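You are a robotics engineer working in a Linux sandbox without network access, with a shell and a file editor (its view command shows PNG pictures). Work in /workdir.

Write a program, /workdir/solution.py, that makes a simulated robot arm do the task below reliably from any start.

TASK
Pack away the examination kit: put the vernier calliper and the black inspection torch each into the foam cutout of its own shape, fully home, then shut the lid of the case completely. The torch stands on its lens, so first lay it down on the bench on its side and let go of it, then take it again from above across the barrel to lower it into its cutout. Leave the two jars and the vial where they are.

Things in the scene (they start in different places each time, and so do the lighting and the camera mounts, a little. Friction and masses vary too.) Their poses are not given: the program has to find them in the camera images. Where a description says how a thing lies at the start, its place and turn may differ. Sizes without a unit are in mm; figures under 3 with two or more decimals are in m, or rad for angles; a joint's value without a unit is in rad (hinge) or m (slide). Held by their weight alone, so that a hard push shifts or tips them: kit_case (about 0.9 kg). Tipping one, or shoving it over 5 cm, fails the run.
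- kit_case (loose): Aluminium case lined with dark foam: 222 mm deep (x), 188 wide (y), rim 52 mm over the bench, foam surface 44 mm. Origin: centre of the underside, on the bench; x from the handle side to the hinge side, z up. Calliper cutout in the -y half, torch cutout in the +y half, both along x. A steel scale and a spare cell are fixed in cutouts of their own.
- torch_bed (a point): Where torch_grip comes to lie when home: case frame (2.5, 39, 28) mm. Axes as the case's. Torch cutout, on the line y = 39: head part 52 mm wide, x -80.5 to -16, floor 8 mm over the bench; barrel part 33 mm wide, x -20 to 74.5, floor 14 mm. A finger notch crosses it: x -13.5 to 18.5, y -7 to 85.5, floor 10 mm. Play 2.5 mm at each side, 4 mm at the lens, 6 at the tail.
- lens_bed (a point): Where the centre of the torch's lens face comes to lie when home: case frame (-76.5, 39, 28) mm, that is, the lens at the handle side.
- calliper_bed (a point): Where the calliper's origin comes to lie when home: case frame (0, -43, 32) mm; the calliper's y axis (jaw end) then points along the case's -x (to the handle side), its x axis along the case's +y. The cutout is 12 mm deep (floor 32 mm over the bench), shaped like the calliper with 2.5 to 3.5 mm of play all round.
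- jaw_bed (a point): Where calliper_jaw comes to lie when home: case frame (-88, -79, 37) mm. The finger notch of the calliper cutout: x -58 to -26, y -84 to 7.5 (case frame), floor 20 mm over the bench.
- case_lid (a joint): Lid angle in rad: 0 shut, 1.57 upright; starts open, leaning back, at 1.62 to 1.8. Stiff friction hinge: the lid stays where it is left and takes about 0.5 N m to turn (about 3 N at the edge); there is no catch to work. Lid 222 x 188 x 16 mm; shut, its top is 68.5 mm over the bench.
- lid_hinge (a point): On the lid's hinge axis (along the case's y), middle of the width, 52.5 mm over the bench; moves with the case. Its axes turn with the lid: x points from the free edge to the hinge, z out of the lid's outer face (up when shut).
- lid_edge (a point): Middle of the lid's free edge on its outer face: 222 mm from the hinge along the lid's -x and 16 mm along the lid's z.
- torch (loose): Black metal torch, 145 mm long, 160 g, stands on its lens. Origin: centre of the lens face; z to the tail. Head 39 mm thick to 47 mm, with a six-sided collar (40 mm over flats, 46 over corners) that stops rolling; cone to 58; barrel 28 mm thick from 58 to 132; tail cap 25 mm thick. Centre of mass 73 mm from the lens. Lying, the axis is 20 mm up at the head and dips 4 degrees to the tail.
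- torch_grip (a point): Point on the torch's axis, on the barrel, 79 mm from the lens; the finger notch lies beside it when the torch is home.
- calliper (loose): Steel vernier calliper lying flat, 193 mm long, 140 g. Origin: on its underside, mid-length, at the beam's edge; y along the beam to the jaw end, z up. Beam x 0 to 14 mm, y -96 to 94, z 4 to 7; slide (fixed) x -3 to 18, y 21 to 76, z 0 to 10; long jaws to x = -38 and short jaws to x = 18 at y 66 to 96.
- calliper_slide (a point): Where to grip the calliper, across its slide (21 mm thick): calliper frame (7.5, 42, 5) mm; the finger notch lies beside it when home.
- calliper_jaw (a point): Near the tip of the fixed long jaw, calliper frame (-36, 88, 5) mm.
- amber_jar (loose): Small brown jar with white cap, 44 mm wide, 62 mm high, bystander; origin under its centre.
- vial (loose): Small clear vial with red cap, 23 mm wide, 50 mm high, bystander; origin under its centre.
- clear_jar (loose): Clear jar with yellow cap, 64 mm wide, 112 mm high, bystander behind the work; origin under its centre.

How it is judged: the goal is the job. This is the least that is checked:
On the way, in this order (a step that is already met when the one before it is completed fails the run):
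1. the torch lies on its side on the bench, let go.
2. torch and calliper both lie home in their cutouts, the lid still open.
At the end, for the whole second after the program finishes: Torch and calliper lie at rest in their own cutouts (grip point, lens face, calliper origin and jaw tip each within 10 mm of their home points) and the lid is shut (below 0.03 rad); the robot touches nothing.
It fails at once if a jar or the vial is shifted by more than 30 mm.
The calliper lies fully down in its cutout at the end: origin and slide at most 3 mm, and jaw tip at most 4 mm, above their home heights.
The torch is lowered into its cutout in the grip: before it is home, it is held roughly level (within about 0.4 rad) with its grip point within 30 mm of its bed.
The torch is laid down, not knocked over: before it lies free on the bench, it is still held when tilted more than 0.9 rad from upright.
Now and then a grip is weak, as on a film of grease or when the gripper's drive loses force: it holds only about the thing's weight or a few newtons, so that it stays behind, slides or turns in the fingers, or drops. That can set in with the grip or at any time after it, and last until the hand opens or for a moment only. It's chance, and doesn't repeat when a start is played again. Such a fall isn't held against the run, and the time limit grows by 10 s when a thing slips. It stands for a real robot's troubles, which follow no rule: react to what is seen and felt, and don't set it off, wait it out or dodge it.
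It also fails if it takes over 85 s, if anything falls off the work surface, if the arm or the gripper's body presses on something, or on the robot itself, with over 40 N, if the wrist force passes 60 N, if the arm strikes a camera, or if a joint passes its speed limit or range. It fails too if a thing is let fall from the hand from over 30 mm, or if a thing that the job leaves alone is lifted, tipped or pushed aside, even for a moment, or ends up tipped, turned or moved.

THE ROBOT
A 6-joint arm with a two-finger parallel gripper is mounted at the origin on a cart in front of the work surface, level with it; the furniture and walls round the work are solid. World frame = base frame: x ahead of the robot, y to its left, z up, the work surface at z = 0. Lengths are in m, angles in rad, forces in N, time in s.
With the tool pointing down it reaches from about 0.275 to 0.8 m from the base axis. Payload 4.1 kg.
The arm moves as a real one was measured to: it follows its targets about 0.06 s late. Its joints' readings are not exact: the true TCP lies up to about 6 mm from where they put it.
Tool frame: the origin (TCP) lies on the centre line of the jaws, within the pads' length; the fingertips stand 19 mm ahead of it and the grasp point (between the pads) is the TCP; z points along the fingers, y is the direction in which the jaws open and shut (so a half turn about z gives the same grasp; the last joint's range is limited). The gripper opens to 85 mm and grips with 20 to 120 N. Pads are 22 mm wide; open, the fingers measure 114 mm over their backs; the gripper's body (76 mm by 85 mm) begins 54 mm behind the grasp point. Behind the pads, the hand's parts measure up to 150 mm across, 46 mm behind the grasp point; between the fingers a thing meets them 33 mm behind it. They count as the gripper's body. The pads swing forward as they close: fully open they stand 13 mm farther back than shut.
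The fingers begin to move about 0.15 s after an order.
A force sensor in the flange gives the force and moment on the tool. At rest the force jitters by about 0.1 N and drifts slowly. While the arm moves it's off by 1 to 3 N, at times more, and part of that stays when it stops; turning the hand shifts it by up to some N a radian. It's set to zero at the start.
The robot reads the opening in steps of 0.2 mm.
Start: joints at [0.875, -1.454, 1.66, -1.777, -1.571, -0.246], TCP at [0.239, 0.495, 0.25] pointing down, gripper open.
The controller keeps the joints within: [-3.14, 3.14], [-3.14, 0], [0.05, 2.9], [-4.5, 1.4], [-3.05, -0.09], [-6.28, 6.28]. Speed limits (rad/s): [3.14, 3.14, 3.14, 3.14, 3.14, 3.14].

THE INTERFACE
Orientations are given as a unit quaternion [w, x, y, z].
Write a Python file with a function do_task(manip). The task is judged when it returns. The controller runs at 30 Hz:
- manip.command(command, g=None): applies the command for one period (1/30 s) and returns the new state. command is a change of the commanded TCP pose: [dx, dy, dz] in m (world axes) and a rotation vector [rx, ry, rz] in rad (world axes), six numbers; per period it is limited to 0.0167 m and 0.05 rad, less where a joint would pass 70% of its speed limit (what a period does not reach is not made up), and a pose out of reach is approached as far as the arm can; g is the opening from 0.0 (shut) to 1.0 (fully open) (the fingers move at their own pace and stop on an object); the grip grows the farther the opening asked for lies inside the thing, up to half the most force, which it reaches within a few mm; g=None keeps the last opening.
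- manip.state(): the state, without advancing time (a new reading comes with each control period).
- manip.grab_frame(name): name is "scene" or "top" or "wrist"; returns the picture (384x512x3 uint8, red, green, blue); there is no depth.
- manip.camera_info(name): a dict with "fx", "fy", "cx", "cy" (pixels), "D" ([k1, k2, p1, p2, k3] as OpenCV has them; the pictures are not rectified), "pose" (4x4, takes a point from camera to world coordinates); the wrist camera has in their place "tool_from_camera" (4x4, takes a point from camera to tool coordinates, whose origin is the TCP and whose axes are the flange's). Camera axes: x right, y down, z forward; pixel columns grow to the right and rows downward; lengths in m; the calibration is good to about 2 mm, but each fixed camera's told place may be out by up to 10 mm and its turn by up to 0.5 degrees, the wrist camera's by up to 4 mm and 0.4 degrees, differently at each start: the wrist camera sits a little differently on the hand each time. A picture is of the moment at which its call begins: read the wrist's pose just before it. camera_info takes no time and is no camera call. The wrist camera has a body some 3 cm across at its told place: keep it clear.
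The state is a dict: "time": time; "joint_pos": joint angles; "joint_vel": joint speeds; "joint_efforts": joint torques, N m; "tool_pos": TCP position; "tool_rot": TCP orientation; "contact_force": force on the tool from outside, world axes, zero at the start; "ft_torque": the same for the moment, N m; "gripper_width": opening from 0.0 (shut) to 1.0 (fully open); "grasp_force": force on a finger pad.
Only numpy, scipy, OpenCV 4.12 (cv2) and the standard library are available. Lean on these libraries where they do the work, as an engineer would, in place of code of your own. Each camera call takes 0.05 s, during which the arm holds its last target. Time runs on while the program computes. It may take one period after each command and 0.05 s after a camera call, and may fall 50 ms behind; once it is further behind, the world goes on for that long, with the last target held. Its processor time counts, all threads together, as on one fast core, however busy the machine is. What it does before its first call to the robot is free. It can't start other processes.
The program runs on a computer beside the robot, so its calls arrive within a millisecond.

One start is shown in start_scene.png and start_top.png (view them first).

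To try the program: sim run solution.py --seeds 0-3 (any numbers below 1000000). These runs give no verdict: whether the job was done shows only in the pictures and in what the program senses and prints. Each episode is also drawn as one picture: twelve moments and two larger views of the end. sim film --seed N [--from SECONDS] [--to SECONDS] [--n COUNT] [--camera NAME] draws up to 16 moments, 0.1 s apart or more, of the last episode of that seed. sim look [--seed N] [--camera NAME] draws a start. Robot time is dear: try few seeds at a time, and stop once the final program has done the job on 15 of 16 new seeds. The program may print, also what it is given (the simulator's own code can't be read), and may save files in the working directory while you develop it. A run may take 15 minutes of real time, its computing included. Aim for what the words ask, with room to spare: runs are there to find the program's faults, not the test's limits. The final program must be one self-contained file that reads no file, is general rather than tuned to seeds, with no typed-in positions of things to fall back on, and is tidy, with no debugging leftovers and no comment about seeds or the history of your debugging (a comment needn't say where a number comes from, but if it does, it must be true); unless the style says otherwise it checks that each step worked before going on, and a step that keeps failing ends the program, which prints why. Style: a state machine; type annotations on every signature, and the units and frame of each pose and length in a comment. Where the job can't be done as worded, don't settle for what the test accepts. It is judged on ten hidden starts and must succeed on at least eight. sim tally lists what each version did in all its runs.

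View /workdir/start_scene.png

View /workdir/start_top.png

```bash
cd /workdir; ls -la; sim --help; sim run --help; sim look --help; sim film --help; python3 -c "import cv2,scipy,numpy;print(cv2.__version__,scipy.__version__,numpy.__version__)"; nproc
```

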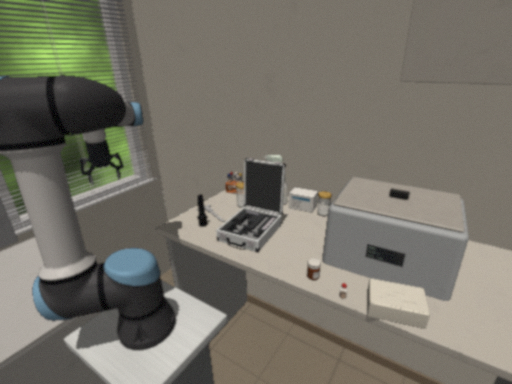

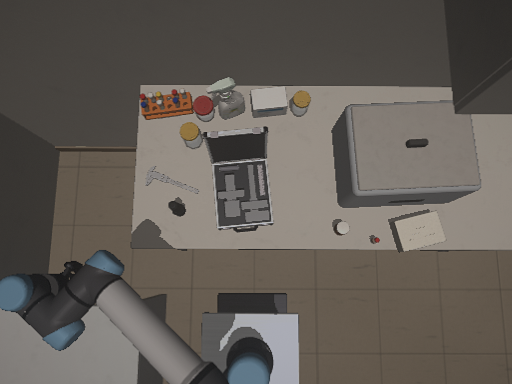

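```text
total 484
drwxr-xr-x  3 agent agent   4096 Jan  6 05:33 .
drwxr-xr-x 23 root  root    4096 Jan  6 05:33 ..
drwxr-xr-x  2 agent agent   4096 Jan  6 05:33 pics
-rw-r--r--  1 agent agent 285030 Jan  1  1970 start_scene.png
-rw-r--r--  1 agent agent 196317 Jan  1  1970 start_top.png
usage: sim [-h] {run,look,film,tally} ...

positional arguments:
  {run,look,film,tally}

options:
  -h, --help            show this help message and exit
usage: sim run [-h] [--seeds SEEDS] [--film] program

positional arguments:
  program

options:
  -h, --help     show this help message and exit
  --seeds SEEDS
  --film
usage: sim look [-h] [--seed SEED] [--camera CAMERA]

options:
  -h, --help       show this help message and exit
  --seed SEED
  --camera CAMERA
usage: sim film [-h] [--seed SEED] [--from START] [--to STOP] [--n N]
                [--camera CAMERA]

options:
  -h, --help       show this help message and exit
  --seed SEED
  --from START
  --to STOP
  --n N
  --camera CAMERA
4.12.0 1.16.1 2.3.5
4
```

```bash
cd /workdir; for s in 0 1 2 3 4 5 6 7 8 9 10 11; do sim look --seed $s --camera top; done; sim look --seed 0 --camera wrist; sim look --seed 0; ls pics; sim tally
```

```text
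picture: /workdir/pics/look_1.png
picture: /workdir/pics/look_2.png
picture: /workdir/pics/look_3.png
picture: /workdir/pics/look_4.png
picture: /workdir/pics/look_5.png
picture: /workdir/pics/look_6.png
picture: /workdir/pics/look_7.png
picture: /workdir/pics/look_8.png
picture: /workdir/pics/look_9.png
picture: /workdir/pics/look_10.png
picture: /workdir/pics/look_11.png
picture: /workdir/pics/look_12.png
picture: /workdir/pics/look_13.png
picture: /workdir/pics/look_14.png
look_1.png
look_10.png
look_11.png
look_12.png
look_13.png
look_14.png
look_2.png
look_3.png
look_4.png
look_5.png
look_6.png
look_7.png
look_8.png
look_9.png
no runs yet
```

```bash
cd /workdir; python3 -c "
import cv2,numpy as np
ims=[cv2.imread(f'pics/look_{i}.png') for i in range(1,15)]
print([i.shape for i in ims])
c=[cv2.resize(i[60:280,110:400],None,fx=1.8,fy=1.8,interpolation=cv2.INTER_CUBIC) for i in ims[:12]]
cv2.imwrite('m.png',np.vstack([np.hstack(c[k*3:k*3+3]) for k in range(4)]))
"
```

View /workdir/m.png

View /workdir/pics/look_13.png

```text
[(384, 512, 3), (384, 512, 3), (384, 512, 3), (384, 512, 3), (384, 512, 3), (384, 512, 3), (384, 512, 3), (384, 512, 3), (384, 512, 3), (384, 512, 3), (384, 512, 3), (384, 512, 3), (384, 512, 3), (384, 512, 3)]
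```

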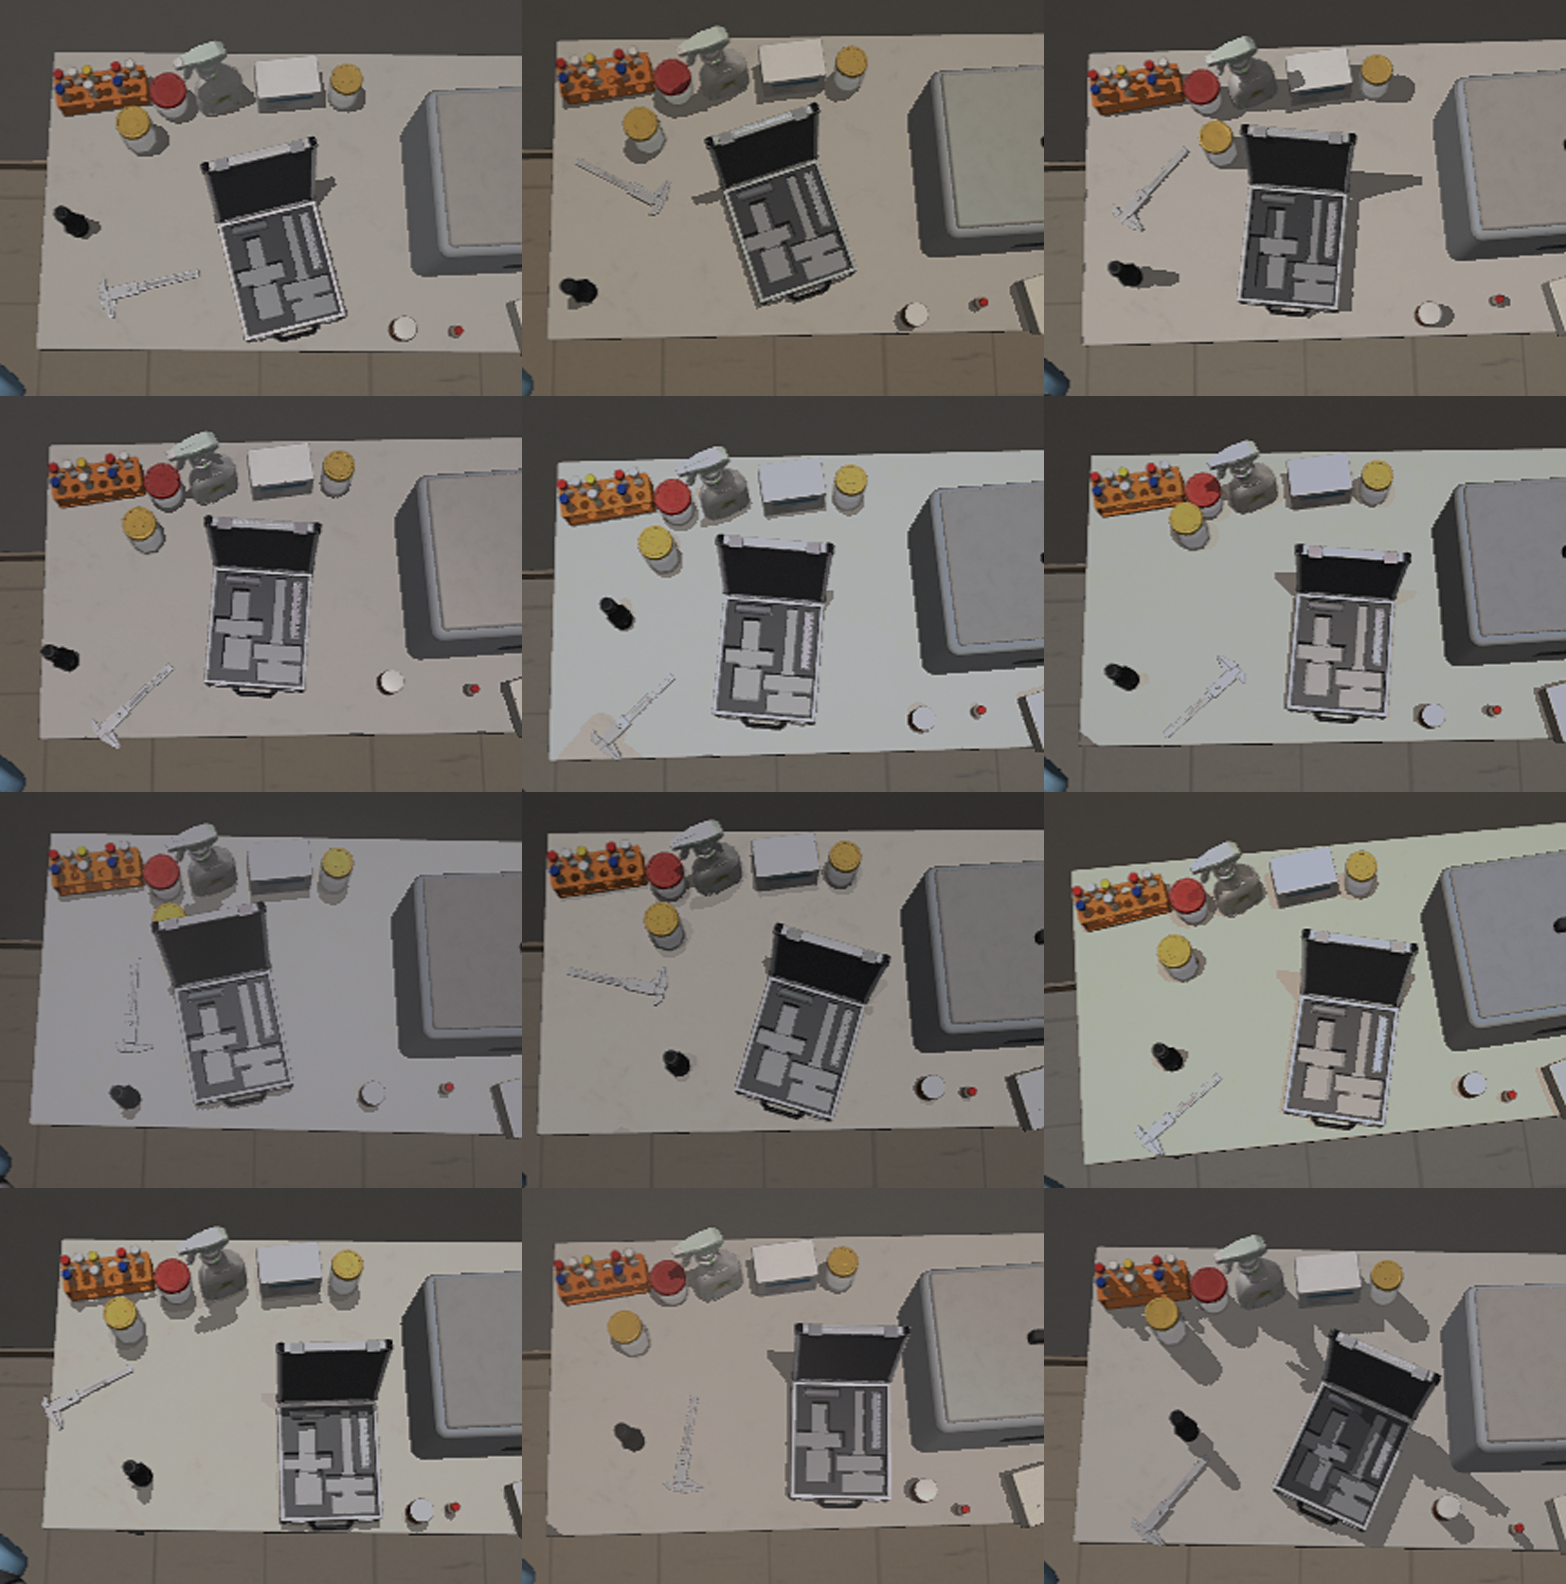

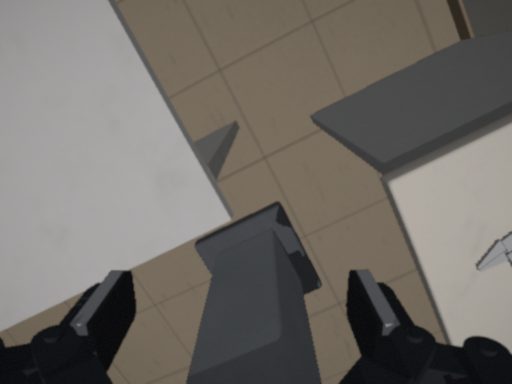

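```bash
cd /workdir; mkdir -p dev data; cat > dev/p0.py <<'E'
import numpy as np, cv2, pickle
def do_task(m):
    np.set_printoptions(precision=4,suppress=True)
    print(m.state())
    for n in ("scene","top","wrist"):
        print(n,m.camera_info(n))
        cv2.imwrite(f"data/p0_{n}.png",m.grab_frame(n)[...,::-1])
E
sim run dev/p0.py --seeds 0; ls data pics
```

```text
seed 0: ran (1.45 s)
  peaks (forces smoothed over 0.04 s; joint_speed as a share of its limit): {'wrist_N': 0.02, 'joint_speed': 0.0}
  printed:
    {'time': 0.0, 'joint_pos': array([ 0.8749, -1.4535,  1.66  , -1.7773, -1.5708, -0.2462]), 'joint_vel': array([ 0.0016, -0.001 , -0.0033, -0.0013, -0.0025,  0.    ]), 'joint_efforts': array([  0.0037, -27.9542, -22.6726,  -2.5247,  -0.0002,   0.0019]), 'tool_pos': array([0.2391, 0.4953, 0.2503]), 'tool_rot': array([ 0.    ,  0.847 ,  0.5316, -0.    ]), 'contact_force': array([0., 0., 0.]), 'ft_torque': array([-0.0001, -0.0013,  0.0008]), 'grasp_force': 0.0, 'gripper_width': 1.0001405152224825}
    scene {'fx': 291.7786430723715, 'fy': 291.7786430723715, 'cx': 257.731331727389, 'cy': 194.58234284772752, 'D': array([-0.0173,  0.    ,  0.    ,  0.    ,  0.    ]), 'pose': array([[ 0.5163, -0.3686,  0.773 , -0.3246],
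           [-0.8558, -0.1873,  0.4822, -0.5941],
           [-0.033 , -0.9105, -0.4121,  0.6354],
           [ 0.    ,  0.    ,  0.    ,  1.    ]])}
    top {'fx': 428.72225968611116, 'fy': 428.72225968611116, 'cx': 256.7272494149643, 'cy': 185.47895349055088, 'D': array([-0.0144,  0.    ,  0.    ,  0.    ,  0.    ]), 'pose': array([[-0.0003, -0.9826,  0.1857,  0.3258],
           [-1.    , -0.0001, -0.002 , -0.0163],
           [ 0.002 , -0.1857, -0.9826,  1.466 ],
           [ 0.    ,  0.    ,  0.    ,  1.    ]])}
    wrist {'fx': 367.8636944636958, 'fy': 367.8636944636958, 'cx': 260.9062180822111, 'cy': 196.809483354889, 'D': array([-0.0765,  0.    ,  0.    ,  0.    ,  0.    ]), 'tool_from_camera': array([[-0.0006, -0.953 , -0.3028,  0.0775],
           [ 1.    , -0.0008,  0.0005,  0.0096],
           [-0.0007, -0.3028,  0.953 , -0.1237],
           [ 0.    ,  0.    ,  0.    ,  1.    ]])}
1 run
data:
p0_scene.png
p0_top.png
p0_wrist.png

pics:
look_1.png
look_10.png
look_11.png
look_12.png
look_13.png
look_14.png
look_2.png
look_3.png
look_4.png
look_5.png
look_6.png
look_7.png
look_8.png
look_9.png
```

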